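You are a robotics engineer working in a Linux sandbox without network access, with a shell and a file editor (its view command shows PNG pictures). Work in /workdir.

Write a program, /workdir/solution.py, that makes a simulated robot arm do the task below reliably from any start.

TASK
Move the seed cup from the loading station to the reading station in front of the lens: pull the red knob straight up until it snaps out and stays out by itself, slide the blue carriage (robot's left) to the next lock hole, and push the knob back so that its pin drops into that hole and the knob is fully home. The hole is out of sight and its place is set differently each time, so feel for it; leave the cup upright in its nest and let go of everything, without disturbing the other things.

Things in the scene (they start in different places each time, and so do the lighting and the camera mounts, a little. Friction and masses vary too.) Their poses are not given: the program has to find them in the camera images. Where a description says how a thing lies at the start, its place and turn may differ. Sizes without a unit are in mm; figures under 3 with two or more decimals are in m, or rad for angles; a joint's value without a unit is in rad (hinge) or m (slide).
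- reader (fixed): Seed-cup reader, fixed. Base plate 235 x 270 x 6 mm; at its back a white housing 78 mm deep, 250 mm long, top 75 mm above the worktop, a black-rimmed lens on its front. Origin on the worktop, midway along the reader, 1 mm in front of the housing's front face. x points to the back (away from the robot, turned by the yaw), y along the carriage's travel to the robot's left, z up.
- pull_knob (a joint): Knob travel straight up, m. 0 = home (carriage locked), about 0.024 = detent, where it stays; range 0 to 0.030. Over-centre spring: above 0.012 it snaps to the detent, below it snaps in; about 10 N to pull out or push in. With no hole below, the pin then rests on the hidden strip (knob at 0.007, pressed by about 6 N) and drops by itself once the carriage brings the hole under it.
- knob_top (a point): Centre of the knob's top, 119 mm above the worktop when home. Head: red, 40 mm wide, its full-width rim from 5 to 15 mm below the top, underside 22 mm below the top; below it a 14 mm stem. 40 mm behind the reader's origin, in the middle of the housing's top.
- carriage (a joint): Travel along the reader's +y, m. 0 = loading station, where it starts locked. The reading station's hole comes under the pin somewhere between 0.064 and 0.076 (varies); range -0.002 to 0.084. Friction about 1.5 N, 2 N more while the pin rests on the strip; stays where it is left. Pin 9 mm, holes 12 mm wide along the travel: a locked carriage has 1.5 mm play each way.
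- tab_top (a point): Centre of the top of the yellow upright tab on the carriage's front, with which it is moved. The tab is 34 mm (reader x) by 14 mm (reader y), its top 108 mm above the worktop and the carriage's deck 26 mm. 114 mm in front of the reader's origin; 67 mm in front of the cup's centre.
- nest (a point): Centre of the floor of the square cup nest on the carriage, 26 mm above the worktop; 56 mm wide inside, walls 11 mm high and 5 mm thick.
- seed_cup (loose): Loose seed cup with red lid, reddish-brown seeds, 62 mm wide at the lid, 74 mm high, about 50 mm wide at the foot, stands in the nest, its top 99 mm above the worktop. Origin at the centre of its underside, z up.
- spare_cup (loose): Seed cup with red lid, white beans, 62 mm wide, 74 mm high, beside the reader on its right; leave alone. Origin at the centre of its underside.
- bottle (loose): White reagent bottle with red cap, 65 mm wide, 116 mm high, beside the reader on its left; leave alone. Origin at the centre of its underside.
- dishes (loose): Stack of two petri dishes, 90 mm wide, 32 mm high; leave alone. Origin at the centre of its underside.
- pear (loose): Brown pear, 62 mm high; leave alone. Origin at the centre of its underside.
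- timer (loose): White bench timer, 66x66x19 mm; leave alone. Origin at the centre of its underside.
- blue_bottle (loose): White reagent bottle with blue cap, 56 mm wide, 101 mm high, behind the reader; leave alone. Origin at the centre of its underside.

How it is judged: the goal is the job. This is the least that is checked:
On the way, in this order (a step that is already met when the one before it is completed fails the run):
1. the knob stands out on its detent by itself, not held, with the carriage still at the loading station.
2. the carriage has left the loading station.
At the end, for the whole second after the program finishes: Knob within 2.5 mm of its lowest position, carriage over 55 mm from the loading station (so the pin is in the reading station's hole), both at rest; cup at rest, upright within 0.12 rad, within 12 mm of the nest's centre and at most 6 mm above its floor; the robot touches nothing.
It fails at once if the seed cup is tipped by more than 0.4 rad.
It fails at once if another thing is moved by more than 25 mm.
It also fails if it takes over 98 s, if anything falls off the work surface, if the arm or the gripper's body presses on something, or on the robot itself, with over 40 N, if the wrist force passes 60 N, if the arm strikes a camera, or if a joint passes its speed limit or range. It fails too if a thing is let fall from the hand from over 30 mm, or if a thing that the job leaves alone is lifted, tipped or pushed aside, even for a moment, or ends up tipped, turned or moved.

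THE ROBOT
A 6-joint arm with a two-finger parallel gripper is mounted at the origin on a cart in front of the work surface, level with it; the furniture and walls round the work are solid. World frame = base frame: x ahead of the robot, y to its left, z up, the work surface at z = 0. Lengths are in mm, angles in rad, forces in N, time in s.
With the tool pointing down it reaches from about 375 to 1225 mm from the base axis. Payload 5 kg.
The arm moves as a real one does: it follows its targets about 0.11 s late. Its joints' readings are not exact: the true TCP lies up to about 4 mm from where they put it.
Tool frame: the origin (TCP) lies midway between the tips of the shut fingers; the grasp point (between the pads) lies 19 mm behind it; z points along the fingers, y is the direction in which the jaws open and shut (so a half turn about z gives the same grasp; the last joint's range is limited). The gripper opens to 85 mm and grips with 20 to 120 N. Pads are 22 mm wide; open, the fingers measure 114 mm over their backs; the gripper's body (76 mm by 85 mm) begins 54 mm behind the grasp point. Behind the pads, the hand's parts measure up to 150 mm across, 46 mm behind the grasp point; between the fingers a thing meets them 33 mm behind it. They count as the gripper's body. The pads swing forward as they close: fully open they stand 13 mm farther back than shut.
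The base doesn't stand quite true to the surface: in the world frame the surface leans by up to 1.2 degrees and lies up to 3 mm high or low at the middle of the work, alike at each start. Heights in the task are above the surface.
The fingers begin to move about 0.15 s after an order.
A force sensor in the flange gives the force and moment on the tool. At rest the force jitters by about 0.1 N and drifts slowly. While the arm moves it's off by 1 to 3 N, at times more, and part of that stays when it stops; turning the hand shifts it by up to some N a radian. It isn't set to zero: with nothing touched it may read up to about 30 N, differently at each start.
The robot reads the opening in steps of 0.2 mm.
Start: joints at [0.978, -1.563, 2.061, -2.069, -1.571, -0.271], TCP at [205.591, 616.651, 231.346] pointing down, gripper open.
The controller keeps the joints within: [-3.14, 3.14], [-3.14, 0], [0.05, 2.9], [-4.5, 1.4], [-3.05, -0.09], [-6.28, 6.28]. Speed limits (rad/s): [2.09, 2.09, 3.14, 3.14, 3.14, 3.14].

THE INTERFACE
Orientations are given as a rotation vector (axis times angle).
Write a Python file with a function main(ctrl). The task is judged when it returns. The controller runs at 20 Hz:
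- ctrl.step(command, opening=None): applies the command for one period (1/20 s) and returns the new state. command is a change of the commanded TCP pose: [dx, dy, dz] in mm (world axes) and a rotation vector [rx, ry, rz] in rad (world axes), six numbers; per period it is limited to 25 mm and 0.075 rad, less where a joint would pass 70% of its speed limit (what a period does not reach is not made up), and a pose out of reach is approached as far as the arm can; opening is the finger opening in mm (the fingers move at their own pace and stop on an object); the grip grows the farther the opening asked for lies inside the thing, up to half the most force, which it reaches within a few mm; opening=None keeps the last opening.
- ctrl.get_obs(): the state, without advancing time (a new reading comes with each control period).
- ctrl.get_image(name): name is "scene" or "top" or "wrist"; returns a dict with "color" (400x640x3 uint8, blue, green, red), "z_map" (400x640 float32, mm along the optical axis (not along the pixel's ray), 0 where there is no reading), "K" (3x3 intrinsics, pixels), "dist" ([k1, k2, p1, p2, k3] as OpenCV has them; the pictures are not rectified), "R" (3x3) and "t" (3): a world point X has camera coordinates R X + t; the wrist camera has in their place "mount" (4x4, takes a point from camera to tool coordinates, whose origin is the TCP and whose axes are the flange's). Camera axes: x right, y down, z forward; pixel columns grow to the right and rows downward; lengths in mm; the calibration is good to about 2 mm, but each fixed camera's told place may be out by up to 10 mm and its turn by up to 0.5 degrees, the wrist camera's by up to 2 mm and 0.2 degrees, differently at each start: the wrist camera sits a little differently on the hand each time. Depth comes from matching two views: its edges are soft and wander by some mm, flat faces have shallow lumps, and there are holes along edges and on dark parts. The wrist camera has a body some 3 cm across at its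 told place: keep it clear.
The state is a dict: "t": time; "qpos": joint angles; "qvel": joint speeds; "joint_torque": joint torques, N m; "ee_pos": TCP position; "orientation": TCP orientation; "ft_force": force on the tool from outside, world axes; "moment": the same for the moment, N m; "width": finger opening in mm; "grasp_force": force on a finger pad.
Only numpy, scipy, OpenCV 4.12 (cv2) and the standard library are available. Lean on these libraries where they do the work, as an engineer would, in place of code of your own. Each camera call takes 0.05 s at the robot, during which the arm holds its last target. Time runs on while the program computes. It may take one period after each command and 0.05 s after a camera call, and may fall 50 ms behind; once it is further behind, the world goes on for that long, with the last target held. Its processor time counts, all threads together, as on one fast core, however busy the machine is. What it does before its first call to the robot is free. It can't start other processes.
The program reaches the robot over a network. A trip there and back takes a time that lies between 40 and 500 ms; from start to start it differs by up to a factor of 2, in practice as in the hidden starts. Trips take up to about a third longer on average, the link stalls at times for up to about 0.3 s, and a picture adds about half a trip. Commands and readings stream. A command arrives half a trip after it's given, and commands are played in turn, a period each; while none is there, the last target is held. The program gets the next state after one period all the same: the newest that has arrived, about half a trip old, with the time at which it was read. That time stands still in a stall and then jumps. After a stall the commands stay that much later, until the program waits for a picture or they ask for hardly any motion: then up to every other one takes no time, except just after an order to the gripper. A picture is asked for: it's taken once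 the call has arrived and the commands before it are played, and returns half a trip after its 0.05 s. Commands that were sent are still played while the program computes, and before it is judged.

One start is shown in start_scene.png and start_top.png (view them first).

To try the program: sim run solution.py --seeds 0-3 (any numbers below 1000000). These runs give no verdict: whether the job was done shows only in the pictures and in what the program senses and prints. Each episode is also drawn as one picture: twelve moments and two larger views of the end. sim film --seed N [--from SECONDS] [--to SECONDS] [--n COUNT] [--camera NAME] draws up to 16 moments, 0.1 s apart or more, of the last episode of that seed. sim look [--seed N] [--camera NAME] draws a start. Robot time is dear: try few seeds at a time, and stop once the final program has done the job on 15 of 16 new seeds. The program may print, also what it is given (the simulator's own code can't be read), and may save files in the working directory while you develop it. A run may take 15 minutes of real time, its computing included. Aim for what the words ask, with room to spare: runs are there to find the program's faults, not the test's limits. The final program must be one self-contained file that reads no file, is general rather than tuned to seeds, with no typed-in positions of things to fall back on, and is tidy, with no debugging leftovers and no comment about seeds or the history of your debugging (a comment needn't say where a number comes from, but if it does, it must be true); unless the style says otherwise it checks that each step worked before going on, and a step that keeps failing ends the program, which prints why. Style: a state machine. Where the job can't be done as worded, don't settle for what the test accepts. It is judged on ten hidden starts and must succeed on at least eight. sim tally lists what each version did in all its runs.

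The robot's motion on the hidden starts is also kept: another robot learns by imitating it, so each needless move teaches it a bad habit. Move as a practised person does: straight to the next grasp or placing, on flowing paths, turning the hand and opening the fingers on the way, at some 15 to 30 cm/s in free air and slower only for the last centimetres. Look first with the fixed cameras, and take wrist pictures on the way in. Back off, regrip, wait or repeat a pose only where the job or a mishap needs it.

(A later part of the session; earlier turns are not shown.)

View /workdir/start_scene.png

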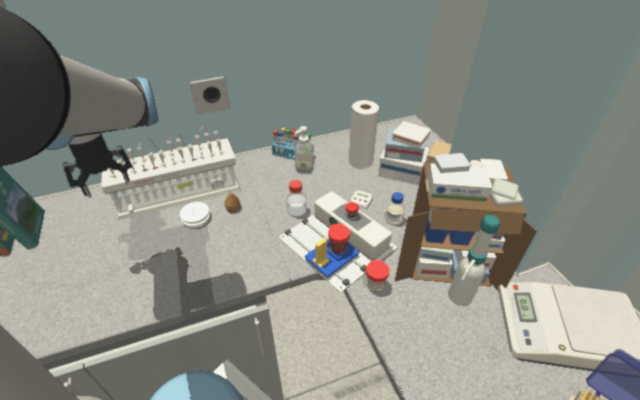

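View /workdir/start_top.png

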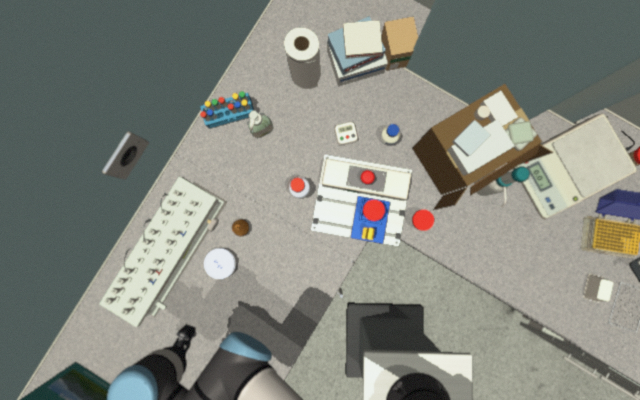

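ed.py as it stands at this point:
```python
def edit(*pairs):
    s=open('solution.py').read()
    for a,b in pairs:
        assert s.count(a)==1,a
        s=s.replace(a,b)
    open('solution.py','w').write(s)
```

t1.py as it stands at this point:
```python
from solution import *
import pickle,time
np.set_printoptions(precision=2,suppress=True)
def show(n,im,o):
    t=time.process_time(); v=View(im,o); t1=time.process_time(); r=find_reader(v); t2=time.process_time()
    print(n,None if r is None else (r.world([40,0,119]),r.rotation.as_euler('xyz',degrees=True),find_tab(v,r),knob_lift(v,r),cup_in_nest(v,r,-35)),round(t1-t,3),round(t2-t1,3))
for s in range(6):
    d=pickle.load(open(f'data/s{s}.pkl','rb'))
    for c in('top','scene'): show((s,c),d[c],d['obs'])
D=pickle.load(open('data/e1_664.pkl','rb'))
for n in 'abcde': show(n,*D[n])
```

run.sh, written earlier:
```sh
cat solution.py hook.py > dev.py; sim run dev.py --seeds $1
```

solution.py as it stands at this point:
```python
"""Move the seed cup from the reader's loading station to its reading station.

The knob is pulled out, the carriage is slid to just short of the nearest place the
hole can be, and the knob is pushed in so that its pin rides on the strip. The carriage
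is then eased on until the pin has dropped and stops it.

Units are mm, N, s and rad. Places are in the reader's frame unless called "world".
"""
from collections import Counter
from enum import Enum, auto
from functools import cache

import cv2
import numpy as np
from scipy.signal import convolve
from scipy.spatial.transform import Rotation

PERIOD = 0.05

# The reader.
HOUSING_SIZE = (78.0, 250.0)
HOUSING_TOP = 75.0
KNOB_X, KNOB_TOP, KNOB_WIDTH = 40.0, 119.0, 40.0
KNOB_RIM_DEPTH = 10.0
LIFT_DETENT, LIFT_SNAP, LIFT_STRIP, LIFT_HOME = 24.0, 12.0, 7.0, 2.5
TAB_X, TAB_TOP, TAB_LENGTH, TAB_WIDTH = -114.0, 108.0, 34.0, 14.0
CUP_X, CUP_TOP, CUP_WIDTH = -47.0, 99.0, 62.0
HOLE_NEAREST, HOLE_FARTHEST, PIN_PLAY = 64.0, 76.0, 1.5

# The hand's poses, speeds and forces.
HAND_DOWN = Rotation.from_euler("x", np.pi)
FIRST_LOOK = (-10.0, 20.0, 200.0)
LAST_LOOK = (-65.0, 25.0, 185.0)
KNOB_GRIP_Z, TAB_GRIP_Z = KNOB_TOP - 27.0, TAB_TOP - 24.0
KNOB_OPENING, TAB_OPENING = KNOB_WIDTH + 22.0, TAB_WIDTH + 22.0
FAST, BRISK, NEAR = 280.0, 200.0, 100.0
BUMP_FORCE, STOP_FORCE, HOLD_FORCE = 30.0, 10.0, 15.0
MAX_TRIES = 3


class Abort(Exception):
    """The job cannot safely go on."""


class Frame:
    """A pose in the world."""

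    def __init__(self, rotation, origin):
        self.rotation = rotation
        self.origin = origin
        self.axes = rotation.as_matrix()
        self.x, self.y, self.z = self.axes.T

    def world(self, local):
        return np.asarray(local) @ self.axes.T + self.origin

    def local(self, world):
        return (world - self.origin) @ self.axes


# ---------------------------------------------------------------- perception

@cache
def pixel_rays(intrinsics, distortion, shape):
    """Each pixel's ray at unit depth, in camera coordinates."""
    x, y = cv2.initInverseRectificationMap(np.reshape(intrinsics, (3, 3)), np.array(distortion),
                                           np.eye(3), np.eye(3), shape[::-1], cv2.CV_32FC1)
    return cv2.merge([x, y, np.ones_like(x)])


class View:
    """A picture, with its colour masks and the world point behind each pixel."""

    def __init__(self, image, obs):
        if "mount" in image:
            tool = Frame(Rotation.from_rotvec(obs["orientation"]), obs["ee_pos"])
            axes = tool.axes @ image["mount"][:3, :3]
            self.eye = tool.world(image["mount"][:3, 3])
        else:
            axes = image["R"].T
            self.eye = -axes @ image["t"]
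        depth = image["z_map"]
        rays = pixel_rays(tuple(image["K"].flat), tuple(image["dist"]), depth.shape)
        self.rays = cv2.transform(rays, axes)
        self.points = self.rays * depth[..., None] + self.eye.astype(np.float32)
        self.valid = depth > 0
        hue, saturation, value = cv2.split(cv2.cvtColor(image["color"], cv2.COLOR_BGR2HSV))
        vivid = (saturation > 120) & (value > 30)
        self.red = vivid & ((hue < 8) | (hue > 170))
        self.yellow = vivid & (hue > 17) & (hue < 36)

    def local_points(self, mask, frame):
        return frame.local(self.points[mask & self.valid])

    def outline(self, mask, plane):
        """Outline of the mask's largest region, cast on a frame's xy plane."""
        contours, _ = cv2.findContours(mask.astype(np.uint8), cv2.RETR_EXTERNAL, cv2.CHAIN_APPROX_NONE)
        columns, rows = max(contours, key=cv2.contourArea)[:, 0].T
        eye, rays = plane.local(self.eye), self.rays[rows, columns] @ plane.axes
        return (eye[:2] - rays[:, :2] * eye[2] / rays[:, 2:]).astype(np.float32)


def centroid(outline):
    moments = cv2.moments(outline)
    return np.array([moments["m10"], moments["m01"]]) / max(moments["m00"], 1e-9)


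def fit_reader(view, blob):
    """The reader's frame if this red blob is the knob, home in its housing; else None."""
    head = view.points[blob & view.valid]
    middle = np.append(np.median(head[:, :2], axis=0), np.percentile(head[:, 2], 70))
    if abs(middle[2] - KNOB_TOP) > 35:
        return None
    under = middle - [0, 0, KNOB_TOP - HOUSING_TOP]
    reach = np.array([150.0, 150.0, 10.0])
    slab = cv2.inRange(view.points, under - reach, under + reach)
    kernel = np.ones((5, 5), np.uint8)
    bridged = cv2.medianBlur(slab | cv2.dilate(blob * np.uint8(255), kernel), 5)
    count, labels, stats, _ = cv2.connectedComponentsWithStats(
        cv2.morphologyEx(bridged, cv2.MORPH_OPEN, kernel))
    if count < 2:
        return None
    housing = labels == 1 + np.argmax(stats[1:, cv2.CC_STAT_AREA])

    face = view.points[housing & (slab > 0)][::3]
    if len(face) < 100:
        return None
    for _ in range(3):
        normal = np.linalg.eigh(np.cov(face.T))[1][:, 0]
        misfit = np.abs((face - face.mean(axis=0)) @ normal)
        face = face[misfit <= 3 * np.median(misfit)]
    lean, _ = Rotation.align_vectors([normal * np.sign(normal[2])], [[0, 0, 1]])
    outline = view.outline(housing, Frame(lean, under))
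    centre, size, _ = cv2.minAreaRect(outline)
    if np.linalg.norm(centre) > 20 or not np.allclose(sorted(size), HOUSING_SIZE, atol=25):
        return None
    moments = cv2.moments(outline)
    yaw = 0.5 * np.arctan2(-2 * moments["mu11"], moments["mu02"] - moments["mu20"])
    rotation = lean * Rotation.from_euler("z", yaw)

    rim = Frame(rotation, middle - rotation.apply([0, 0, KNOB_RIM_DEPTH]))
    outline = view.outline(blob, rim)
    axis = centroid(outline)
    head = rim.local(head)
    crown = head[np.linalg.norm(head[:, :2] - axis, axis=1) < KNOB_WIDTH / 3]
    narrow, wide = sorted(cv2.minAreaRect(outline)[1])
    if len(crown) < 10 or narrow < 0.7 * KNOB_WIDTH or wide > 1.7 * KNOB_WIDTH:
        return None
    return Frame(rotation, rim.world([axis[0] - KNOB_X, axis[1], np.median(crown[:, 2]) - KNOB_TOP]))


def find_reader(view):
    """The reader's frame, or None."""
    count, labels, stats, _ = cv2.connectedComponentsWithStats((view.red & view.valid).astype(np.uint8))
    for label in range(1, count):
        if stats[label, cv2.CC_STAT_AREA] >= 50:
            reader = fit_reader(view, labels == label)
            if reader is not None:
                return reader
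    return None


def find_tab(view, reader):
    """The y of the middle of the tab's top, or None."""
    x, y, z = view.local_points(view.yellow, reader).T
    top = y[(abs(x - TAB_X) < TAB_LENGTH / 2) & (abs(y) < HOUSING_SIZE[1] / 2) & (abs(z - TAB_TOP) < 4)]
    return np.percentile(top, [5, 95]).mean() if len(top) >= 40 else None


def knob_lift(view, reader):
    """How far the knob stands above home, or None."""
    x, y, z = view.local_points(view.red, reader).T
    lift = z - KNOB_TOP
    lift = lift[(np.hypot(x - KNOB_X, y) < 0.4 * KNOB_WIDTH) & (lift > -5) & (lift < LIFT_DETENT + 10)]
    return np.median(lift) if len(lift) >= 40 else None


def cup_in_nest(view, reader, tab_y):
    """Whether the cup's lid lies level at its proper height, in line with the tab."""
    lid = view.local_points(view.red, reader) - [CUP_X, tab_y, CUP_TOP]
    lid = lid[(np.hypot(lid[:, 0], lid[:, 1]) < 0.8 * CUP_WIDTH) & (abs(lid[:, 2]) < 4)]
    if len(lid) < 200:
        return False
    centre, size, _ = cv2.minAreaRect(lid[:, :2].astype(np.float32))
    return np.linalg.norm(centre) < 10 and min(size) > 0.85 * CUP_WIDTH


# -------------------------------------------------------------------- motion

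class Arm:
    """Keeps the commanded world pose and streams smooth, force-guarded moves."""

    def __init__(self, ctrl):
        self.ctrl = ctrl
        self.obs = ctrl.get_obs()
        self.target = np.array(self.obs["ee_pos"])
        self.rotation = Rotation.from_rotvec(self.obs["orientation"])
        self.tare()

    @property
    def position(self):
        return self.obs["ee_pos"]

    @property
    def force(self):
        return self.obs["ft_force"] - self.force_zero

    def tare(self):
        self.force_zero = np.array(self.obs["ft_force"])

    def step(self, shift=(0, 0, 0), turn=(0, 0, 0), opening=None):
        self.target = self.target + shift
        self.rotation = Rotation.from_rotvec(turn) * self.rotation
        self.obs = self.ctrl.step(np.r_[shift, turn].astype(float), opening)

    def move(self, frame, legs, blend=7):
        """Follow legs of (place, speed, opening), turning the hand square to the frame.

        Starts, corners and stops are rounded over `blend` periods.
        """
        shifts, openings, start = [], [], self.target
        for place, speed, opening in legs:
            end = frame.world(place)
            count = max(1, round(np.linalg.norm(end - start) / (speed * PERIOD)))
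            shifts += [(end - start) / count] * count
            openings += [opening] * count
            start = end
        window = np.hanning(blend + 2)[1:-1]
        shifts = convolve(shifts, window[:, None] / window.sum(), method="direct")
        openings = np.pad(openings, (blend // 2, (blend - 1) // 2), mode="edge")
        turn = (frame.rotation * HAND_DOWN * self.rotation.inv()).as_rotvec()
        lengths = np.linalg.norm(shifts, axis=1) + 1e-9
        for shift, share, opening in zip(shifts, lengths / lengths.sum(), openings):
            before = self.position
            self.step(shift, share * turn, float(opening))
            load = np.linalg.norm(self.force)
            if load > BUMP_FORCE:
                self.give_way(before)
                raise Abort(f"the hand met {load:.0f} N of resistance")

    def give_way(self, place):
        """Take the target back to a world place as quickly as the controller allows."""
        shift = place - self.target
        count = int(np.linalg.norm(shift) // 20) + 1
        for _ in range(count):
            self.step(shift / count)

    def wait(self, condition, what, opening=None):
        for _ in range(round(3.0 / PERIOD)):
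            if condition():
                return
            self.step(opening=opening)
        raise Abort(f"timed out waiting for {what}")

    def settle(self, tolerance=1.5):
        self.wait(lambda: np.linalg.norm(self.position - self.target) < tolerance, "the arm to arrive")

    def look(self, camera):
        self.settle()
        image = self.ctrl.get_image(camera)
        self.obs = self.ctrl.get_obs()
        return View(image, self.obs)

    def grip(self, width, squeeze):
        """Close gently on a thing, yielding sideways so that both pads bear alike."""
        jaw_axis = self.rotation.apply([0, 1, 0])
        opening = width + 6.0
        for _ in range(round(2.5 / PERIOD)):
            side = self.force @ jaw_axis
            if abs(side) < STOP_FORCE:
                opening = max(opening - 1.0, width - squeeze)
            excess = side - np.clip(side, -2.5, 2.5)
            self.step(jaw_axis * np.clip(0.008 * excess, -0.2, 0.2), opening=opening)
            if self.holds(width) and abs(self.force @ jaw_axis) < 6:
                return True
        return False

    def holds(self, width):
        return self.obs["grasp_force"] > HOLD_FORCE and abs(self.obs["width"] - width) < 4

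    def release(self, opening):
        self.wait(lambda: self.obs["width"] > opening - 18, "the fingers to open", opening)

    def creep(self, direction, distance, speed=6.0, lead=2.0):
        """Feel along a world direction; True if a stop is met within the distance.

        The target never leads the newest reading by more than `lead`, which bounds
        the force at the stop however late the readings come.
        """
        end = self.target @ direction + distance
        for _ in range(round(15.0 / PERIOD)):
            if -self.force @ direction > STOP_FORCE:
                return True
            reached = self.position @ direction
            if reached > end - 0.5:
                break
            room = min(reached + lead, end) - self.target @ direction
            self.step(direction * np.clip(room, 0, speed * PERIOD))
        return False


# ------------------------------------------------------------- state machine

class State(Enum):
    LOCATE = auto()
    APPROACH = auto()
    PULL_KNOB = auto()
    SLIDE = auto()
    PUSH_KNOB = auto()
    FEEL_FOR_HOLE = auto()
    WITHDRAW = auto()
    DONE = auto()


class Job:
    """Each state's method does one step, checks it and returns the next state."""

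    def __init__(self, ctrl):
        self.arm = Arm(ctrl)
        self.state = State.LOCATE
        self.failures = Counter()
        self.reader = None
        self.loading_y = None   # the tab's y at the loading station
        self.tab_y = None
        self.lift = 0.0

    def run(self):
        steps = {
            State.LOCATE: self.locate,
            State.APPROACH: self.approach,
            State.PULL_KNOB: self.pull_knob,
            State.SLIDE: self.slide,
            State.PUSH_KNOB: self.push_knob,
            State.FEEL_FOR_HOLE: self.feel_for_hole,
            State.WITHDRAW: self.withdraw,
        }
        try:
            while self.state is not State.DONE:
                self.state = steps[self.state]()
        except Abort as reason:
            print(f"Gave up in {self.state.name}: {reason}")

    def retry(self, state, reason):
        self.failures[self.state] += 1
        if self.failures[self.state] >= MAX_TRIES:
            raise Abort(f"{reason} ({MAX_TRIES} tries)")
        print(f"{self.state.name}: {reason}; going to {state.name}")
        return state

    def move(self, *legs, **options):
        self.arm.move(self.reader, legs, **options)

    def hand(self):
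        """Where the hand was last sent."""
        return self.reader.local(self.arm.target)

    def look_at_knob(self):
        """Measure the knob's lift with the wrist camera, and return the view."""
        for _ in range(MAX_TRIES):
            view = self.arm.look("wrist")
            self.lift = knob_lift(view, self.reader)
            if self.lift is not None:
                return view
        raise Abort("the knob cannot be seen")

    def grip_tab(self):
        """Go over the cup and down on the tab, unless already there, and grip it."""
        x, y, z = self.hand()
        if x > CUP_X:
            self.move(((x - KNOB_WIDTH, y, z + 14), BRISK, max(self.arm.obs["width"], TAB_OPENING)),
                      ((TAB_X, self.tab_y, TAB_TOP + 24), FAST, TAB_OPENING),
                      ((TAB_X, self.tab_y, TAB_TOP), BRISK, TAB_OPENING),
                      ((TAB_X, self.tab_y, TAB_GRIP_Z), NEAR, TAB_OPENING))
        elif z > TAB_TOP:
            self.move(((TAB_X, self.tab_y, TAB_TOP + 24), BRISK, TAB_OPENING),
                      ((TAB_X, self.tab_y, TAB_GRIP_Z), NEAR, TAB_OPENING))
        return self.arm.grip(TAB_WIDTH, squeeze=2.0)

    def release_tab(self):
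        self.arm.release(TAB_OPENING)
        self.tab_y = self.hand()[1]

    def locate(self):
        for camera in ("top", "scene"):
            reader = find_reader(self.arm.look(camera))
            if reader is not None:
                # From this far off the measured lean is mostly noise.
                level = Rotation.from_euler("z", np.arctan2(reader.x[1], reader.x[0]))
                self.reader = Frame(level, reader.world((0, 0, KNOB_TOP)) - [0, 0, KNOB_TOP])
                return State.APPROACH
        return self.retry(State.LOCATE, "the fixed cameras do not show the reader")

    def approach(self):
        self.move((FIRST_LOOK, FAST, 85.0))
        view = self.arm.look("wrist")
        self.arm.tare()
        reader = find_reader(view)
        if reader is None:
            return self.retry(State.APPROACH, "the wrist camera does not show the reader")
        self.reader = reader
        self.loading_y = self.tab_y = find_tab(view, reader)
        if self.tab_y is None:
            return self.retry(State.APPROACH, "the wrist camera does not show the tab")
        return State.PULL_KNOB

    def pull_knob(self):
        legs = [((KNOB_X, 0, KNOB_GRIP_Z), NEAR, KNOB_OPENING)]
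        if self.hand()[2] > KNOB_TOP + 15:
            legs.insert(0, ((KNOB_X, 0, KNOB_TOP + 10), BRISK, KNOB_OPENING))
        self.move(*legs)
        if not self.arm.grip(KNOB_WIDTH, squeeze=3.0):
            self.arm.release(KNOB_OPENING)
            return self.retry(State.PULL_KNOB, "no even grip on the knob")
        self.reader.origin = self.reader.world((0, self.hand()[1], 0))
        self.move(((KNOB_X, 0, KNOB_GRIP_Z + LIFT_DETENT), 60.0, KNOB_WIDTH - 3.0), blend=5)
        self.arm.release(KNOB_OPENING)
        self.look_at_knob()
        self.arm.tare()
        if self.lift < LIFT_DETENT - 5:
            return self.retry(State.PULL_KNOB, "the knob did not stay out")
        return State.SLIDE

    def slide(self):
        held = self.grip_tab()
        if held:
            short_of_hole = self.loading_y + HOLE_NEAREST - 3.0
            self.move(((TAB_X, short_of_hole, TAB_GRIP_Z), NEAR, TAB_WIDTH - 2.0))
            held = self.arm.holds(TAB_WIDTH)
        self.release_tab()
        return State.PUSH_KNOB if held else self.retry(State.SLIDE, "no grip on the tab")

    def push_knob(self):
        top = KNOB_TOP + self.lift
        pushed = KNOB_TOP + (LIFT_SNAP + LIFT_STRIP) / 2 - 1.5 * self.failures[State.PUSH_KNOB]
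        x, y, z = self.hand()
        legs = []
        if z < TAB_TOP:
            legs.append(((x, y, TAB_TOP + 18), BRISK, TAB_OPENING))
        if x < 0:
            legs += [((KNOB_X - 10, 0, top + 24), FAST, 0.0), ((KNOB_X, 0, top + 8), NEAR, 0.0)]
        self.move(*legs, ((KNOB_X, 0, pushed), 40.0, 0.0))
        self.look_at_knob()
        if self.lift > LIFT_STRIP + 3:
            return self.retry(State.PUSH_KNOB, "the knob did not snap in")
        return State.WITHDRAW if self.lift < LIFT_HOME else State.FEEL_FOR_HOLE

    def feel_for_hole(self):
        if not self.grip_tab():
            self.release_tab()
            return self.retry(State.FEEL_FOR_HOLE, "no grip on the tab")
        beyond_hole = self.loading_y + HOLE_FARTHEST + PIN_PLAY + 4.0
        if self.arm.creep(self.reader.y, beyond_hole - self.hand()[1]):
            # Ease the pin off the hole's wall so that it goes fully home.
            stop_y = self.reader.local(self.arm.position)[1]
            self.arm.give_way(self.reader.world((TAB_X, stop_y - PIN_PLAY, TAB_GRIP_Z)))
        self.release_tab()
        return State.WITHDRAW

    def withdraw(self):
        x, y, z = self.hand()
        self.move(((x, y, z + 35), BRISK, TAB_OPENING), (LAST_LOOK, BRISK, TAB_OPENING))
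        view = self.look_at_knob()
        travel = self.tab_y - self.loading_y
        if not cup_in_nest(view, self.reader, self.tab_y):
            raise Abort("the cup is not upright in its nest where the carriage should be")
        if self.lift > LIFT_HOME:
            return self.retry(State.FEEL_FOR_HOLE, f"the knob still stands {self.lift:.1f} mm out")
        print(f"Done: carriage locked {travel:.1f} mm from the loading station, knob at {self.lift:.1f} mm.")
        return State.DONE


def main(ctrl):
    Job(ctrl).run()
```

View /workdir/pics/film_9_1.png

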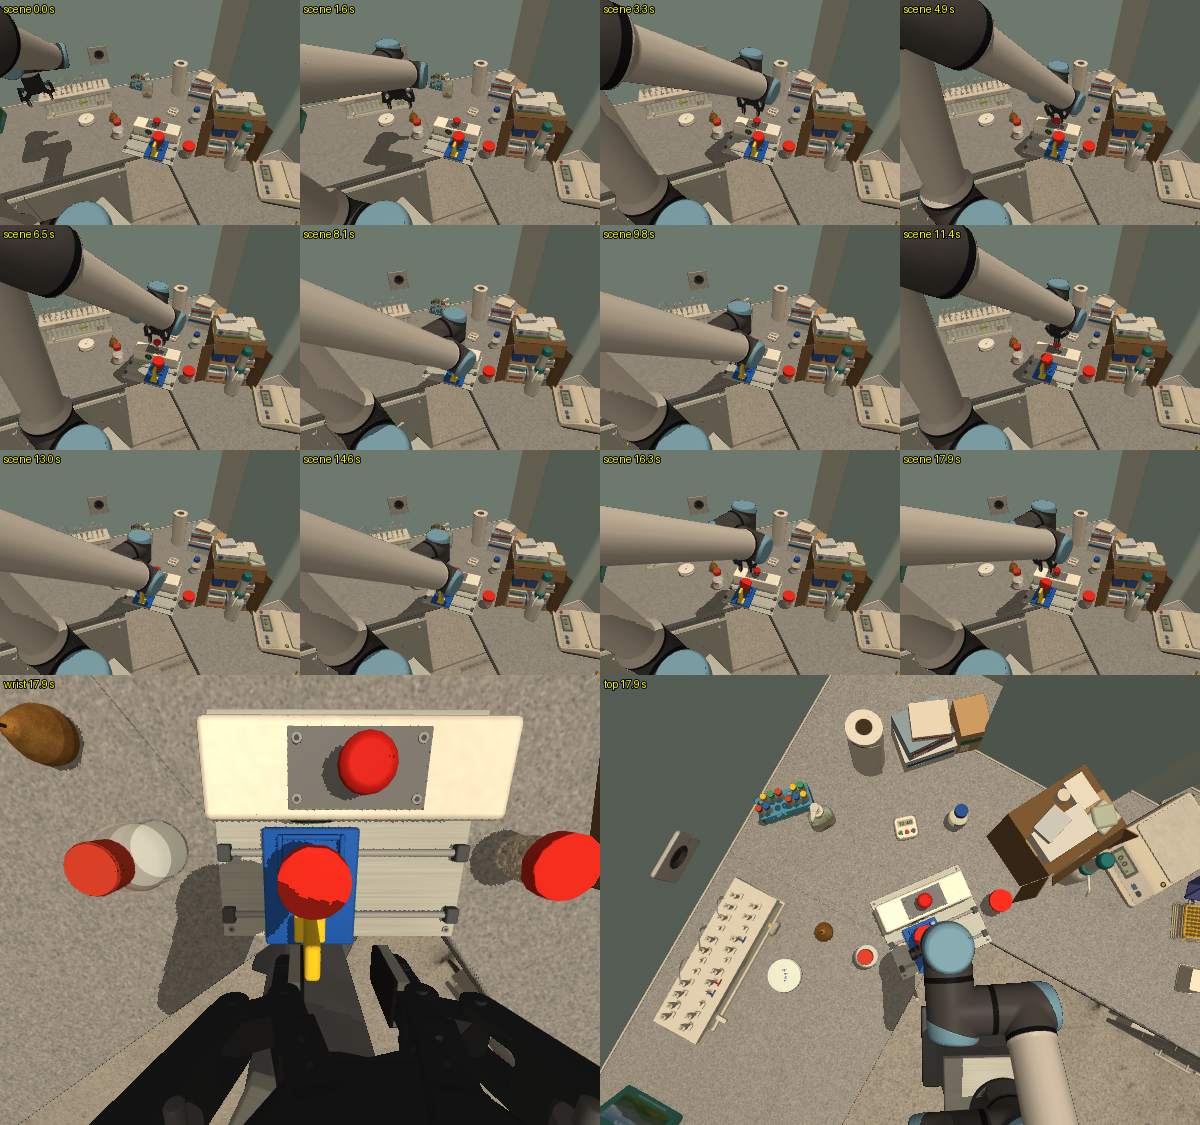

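```bash
cd /workdir; python3 - <<'E'
from ed import edit
edit(
("LIFT_DETENT, LIFT_SNAP, LIFT_STRIP, LIFT_HOME = 24.0, 12.0, 7.0, 2.5","LIFT_DETENT, LIFT_STRIP, LIFT_HOME = 24.0, 7.0, 2.0"),
("BUMP_FORCE, STOP_FORCE, HOLD_FORCE = 30.0, 10.0, 15.0","TOUCH_FORCE, STOP_FORCE, HOLD_FORCE, BUMP_FORCE = 4.0, 10.0, 15.0, 40.0"),
("def fit_reader(view, blob):","def fit_reader(view, blob, tolerance):"),
("np.linalg.norm(centre) > 20 or not np.allclose(sorted(size), HOUSING_SIZE, atol=25)","np.linalg.norm(centre) > tolerance / 2 or not np.allclose(sorted(size), HOUSING_SIZE, atol=tolerance)"),
('''def find_reader(view):
    """The reader's frame, or None."""''','''def find_reader(view, tolerance):
    """The reader's frame, or None; the housing's size must match within the tolerance."""'''),
("fit_reader(view, labels == label)","fit_reader(view, labels == label, tolerance)"),
("find_reader(self.arm.look(camera))","find_reader(self.arm.look(camera), tolerance=50.0)"),
("reader = find_reader(view)\n","reader = find_reader(view, tolerance=20.0)\n"),
('''            excess = side - np.clip(side, -2.5, 2.5)
            self.step(jaw_axis * np.clip(0.008 * excess, -0.2, 0.2), opening=opening)
            if self.holds(width) and abs(self.force @ jaw_axis) < 6:
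''','''            off_centre = 0.0
            if abs(side) > TOUCH_FORCE:
                off_centre = (self.position - self.target) @ jaw_axis + side / FINGER_STIFFNESS
            self.step(jaw_axis * np.clip(off_centre, -0.4, 0.4), opening=opening)
            if self.holds(width) and abs(self.force @ jaw_axis) < 2 * TOUCH_FORCE:
'''),
("MAX_TRIES = 3\n","FINGER_STIFFNESS = 40.0\nMAX_TRIES = 3\n"),
("speed=6.0, lead=2.0","speed=8.0, lead=2.7"),
("KNOB_TOP + (LIFT_SNAP + LIFT_STRIP) / 2 - 1.5 *","KNOB_TOP + LIFT_STRIP + 1.0 - 1.5 *"),
('''        beyond_hole = self.loading_y + HOLE_FARTHEST + PIN_PLAY + 4.0
        if self.arm.creep(self.reader.y, beyond_hole - self.hand()[1]):
            # Ease the pin off the hole's wall so that it goes fully home.
            stop_y = self.reader.local(self.arm.position)[1]
            self.arm.give_way(self.reader.world((TAB_X, stop_y - PIN_PLAY, TAB_GRIP_Z)))
''','''        travel = self.hand()[1] - self.loading_y
        if travel < HOLE_FARTHEST + PIN_PLAY:
            way, distance = 1, HOLE_FARTHEST - travel
        else:
            way, distance = -1, travel - HOLE_NEAREST
        if self.arm.creep(way * self.reader.y, distance + PIN_PLAY + 4.5):
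            # Ease the pin off the hole's wall so that it goes fully home.
            stop_y = self.reader.local(self.arm.position)[1]
            self.move(((TAB_X, stop_y - way * PIN_PLAY, TAB_GRIP_Z), NEAR, TAB_GRIP), blend=3)
'''),
("KNOB_OPENING, TAB_OPENING = KNOB_WIDTH + 22.0, TAB_WIDTH + 22.0\n","KNOB_OPENING, TAB_OPENING = KNOB_WIDTH + 22.0, TAB_WIDTH + 22.0\nKNOB_GRIP, TAB_GRIP = KNOB_WIDTH - 3.0, TAB_WIDTH - 2.0\n"),
("def grip(self, width, squeeze):","def grip(self, width, tight):"),
("max(opening - 1.0, width - squeeze)","max(opening - 1.0, tight)"),
("grip(TAB_WIDTH, squeeze=2.0)","grip(TAB_WIDTH, TAB_GRIP)"),
("grip(KNOB_WIDTH, squeeze=3.0)","grip(KNOB_WIDTH, KNOB_GRIP)"),
("60.0, KNOB_WIDTH - 3.0)","60.0, KNOB_GRIP)"),
("NEAR, TAB_WIDTH - 2.0)","NEAR, TAB_GRIP)"),
)
E
python3 t1.py | cut -c1-90
cat > st.py <<'E'
import pickle,glob,os,sys,numpy as np
for f in sorted(glob.glob('data/r_*'),key=os.path.getmtime)[-int(sys.argv[1]):]:
    log,ims=pickle.load(open(f,'rb')); A,O=log[-1][5:7]
    L=[l for l in log if l[0]=='PUSH_KNOB']; o=[i[3] for i in ims if i[0]=='PUSH_KNOB']
    r=[(((x['ee_pos']-O)@A)[2],((x['ft_force']-L[0][3])@A)[2]) for x in [l[1] for l in L]+o]
    print(f,' '.join('%.1f:%.0f'%x for x in r[-11:]))
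E
sh run.sh 2-5; python3 st.py 5
```

```text
seed 2: ran (18.24 s, 0.06 s of it while the program computed)
  peaks (forces smoothed over 0.04 s; joint_speed as a share of its limit): {'wrist_N': 36.37, 'joint_speed': 0.26}
  printed:
    Done: carriage locked 66.9 mm from the loading station, knob at 0.2 mm.
    tag 492 origin [567.  159.6   2.2] rpy [-0.56 -0.1  -7.52] load_y -33.51 pic0 t 0.2083
    APPROACH       t=0.3 lift_in=0.0 F [-3. -2. -2.] [1. 1. 2.] grip 0
    PULL_KNOB      t=3.2 lift_in=0.0 F [ -5.  -1. -10.] [ 5.  7. 11.] grip 48
    SLIDE          t=6.3 lift_in=23.5 F [-15.  -5.  -2.] [ 3.  2. 22.] grip 54
    PUSH_KNOB      t=9.5 lift_in=23.5 F [-5. -1. -3.] [1. 2. 9.] grip 4
    FEEL_FOR_HOLE  t=11.8 lift_in=6.7 F [-12. -27.  -2.] [ 3.  2. 22.] grip 54
    WITHDRAW       t=15.5 lift_in=6.7 F [-1. -1. -1.] [1. 1. 1.] grip 0
seed 3: ran (17.89 s, 0.05 s of it while the program computed)
  peaks (forces smoothed over 0.04 s; joint_speed as a share of its limit): {'wrist_N': 25.36, 'joint_speed': 0.24}
  printed:
    Done: carriage locked 66.5 mm from the loading station, knob at 0.1 mm.
    tag 5878 origin [606.7 197.6   2.9] rpy [-0.32  0.07  9.46] load_y -33.03 pic0 t 0.1833
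    APPROACH       t=0.2 lift_in=0.0 F [-2. -3. -3.] [2. 2. 1.] grip 0
    PULL_KNOB      t=3.1 lift_in=0.0 F [ -5.  -1. -11.] [6. 1. 8.] grip 48
    SLIDE          t=6.0 lift_in=23.7 F [-8. -4. -1.] [ 1.  2. 11.] grip 51
    PUSH_KNOB      t=9.2 lift_in=23.7 F [-5. -1. -1.] [1. 1. 9.] grip 4
    FEEL_FOR_HOLE  t=11.5 lift_in=6.6 F [ -9. -23.  -1.] [2. 2. 9.] grip 51
    WITHDRAW       t=15.1 lift_in=6.6 F [-1. -1. -1.] [0. 1. 1.] grip 0
seed 4: ran (14.98 s, 0.06 s of it while the program computed)
  peaks (forces smoothed over 0.04 s; joint_speed as a share of its limit): {'wrist_N': 11.14, 'joint_speed': 0.24}
  printed:
    Done: carriage locked 61.0 mm from the loading station, knob at 0.0 mm.
    tag 14785 origin [625.1 194.3   0.8] rpy [-0.4   0.01 -7.64] load_y -32.76 pic0 t 0.1917
    APPROACH       t=0.2 lift_in=0.0 F [-2. -0. -3.] [1. 5. 2.] grip 0
    PULL_KNOB      t=3.1 lift_in=0.0 F [ -4.  -2. -10.] [6. 1. 8.] grip 49
    SLIDE          t=6.7 lift_in=23.5 F [-7. -3. -1.] [ 2.  1. 10.] grip 53
    PUSH_KNOB      t=9.9 lift_in=23.5 F [-5. -1. -1.] [2. 1. 9.] grip 4
    WITHDRAW       t=12.1 lift_in=-0.3 F [-1. -1. -1.] [2. 1. 1.] grip 0
seed 5: ran (18.07 s, 0.05 s of it while the program computed)
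  peaks (forces smoothed over 0.04 s; joint_speed as a share of its limit): {'wrist_N': 28.68, 'joint_speed': 0.26}
  printed:
    Done: carriage locked 68.9 mm from the loading station, knob at 0.1 mm.
    tag 2711 origin [572.7 154.7   1.5] rpy [-0.46  0.04 -0.83] load_y -33.52 pic0 t 0.175
    APPROACH       t=0.2 lift_in=0.0 F [-1. -3. -1.] [4. 2. 2.] grip 0
    PULL_KNOB      t=3.1 lift_in=0.0 F [ -5.  -1. -10.] [ 6.  8. 12.] grip 49
    SLIDE          t=6.2 lift_in=23.4 F [-13.  -6.  -1.] [ 2.  1. 19.] grip 54
    PUSH_KNOB      t=9.3 lift_in=23.4 F [-6. -1. -1.] [0. 2. 9.] grip 4
    FEEL_FOR_HOLE  t=11.5 lift_in=6.6 F [-11. -23.  -1.] [ 2.  2. 16.] grip 54
    WITHDRAW       t=15.3 lift_in=6.6 F [-2. -1. -2.] [1. 1. 1.] grip 0
seed 2 drawn, picture: /workdir/pics/film_13_2.png
seed 3 drawn, picture: /workdir/pics/film_13_3.png
seed 4 drawn, picture: /workdir/pics/film_13_4.png
seed 5 drawn, picture: /workdir/pics/film_13_5.png
4 run
data/r_1762.pkl 145.4:0 143.3:1 141.3:1 139.4:7 137.6:9 135.7:10 133.9:9 132.2:6 130.9:5 129.6:2 128.5:1
data/r_5878.pkl 144.3:0 142.3:1 140.3:5 138.5:8 136.6:9 134.7:9 132.8:7 131.0:3 129.4:0 128.2:1 127.0:0
data/r_14785.pkl 145.1:0 142.8:5 141.0:8 139.1:9 137.3:9 135.3:7 133.3:4 131.4:1 129.7:1 128.5:0 127.0:1
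data/r_2711.pkl 144.4:1 142.1:5 140.6:7 138.4:9 136.5:9 134.6:7 132.6:4 130.8:0 129.5:0 128.2:0 127.0:0
data/r_492.pkl 143.4:0 141.5:5 139.7:8 137.8:9 135.9:9 134.0:8 132.0:4 130.3:1 128.9:-0 127.9:0 127.0:0
Traceback (most recent call last):
  File "/workdir/t1.py", line 9, in <module>
    for c in('top','scene'): show((s,c),d[c],d['obs'])
                             ~~~~^^^^^^^^^^^^^^^^^^^^^
  File "/workdir/t1.py", line 5, in show
    t=time.process_time(); v=View(im,o); t1=time.process_time(); r=find_reader(v); t2=time.process_time()
                                                                   ~~~~~~~~~~~^^^
TypeError: find_reader() missing 1 required positional argument: 'tolerance'
```

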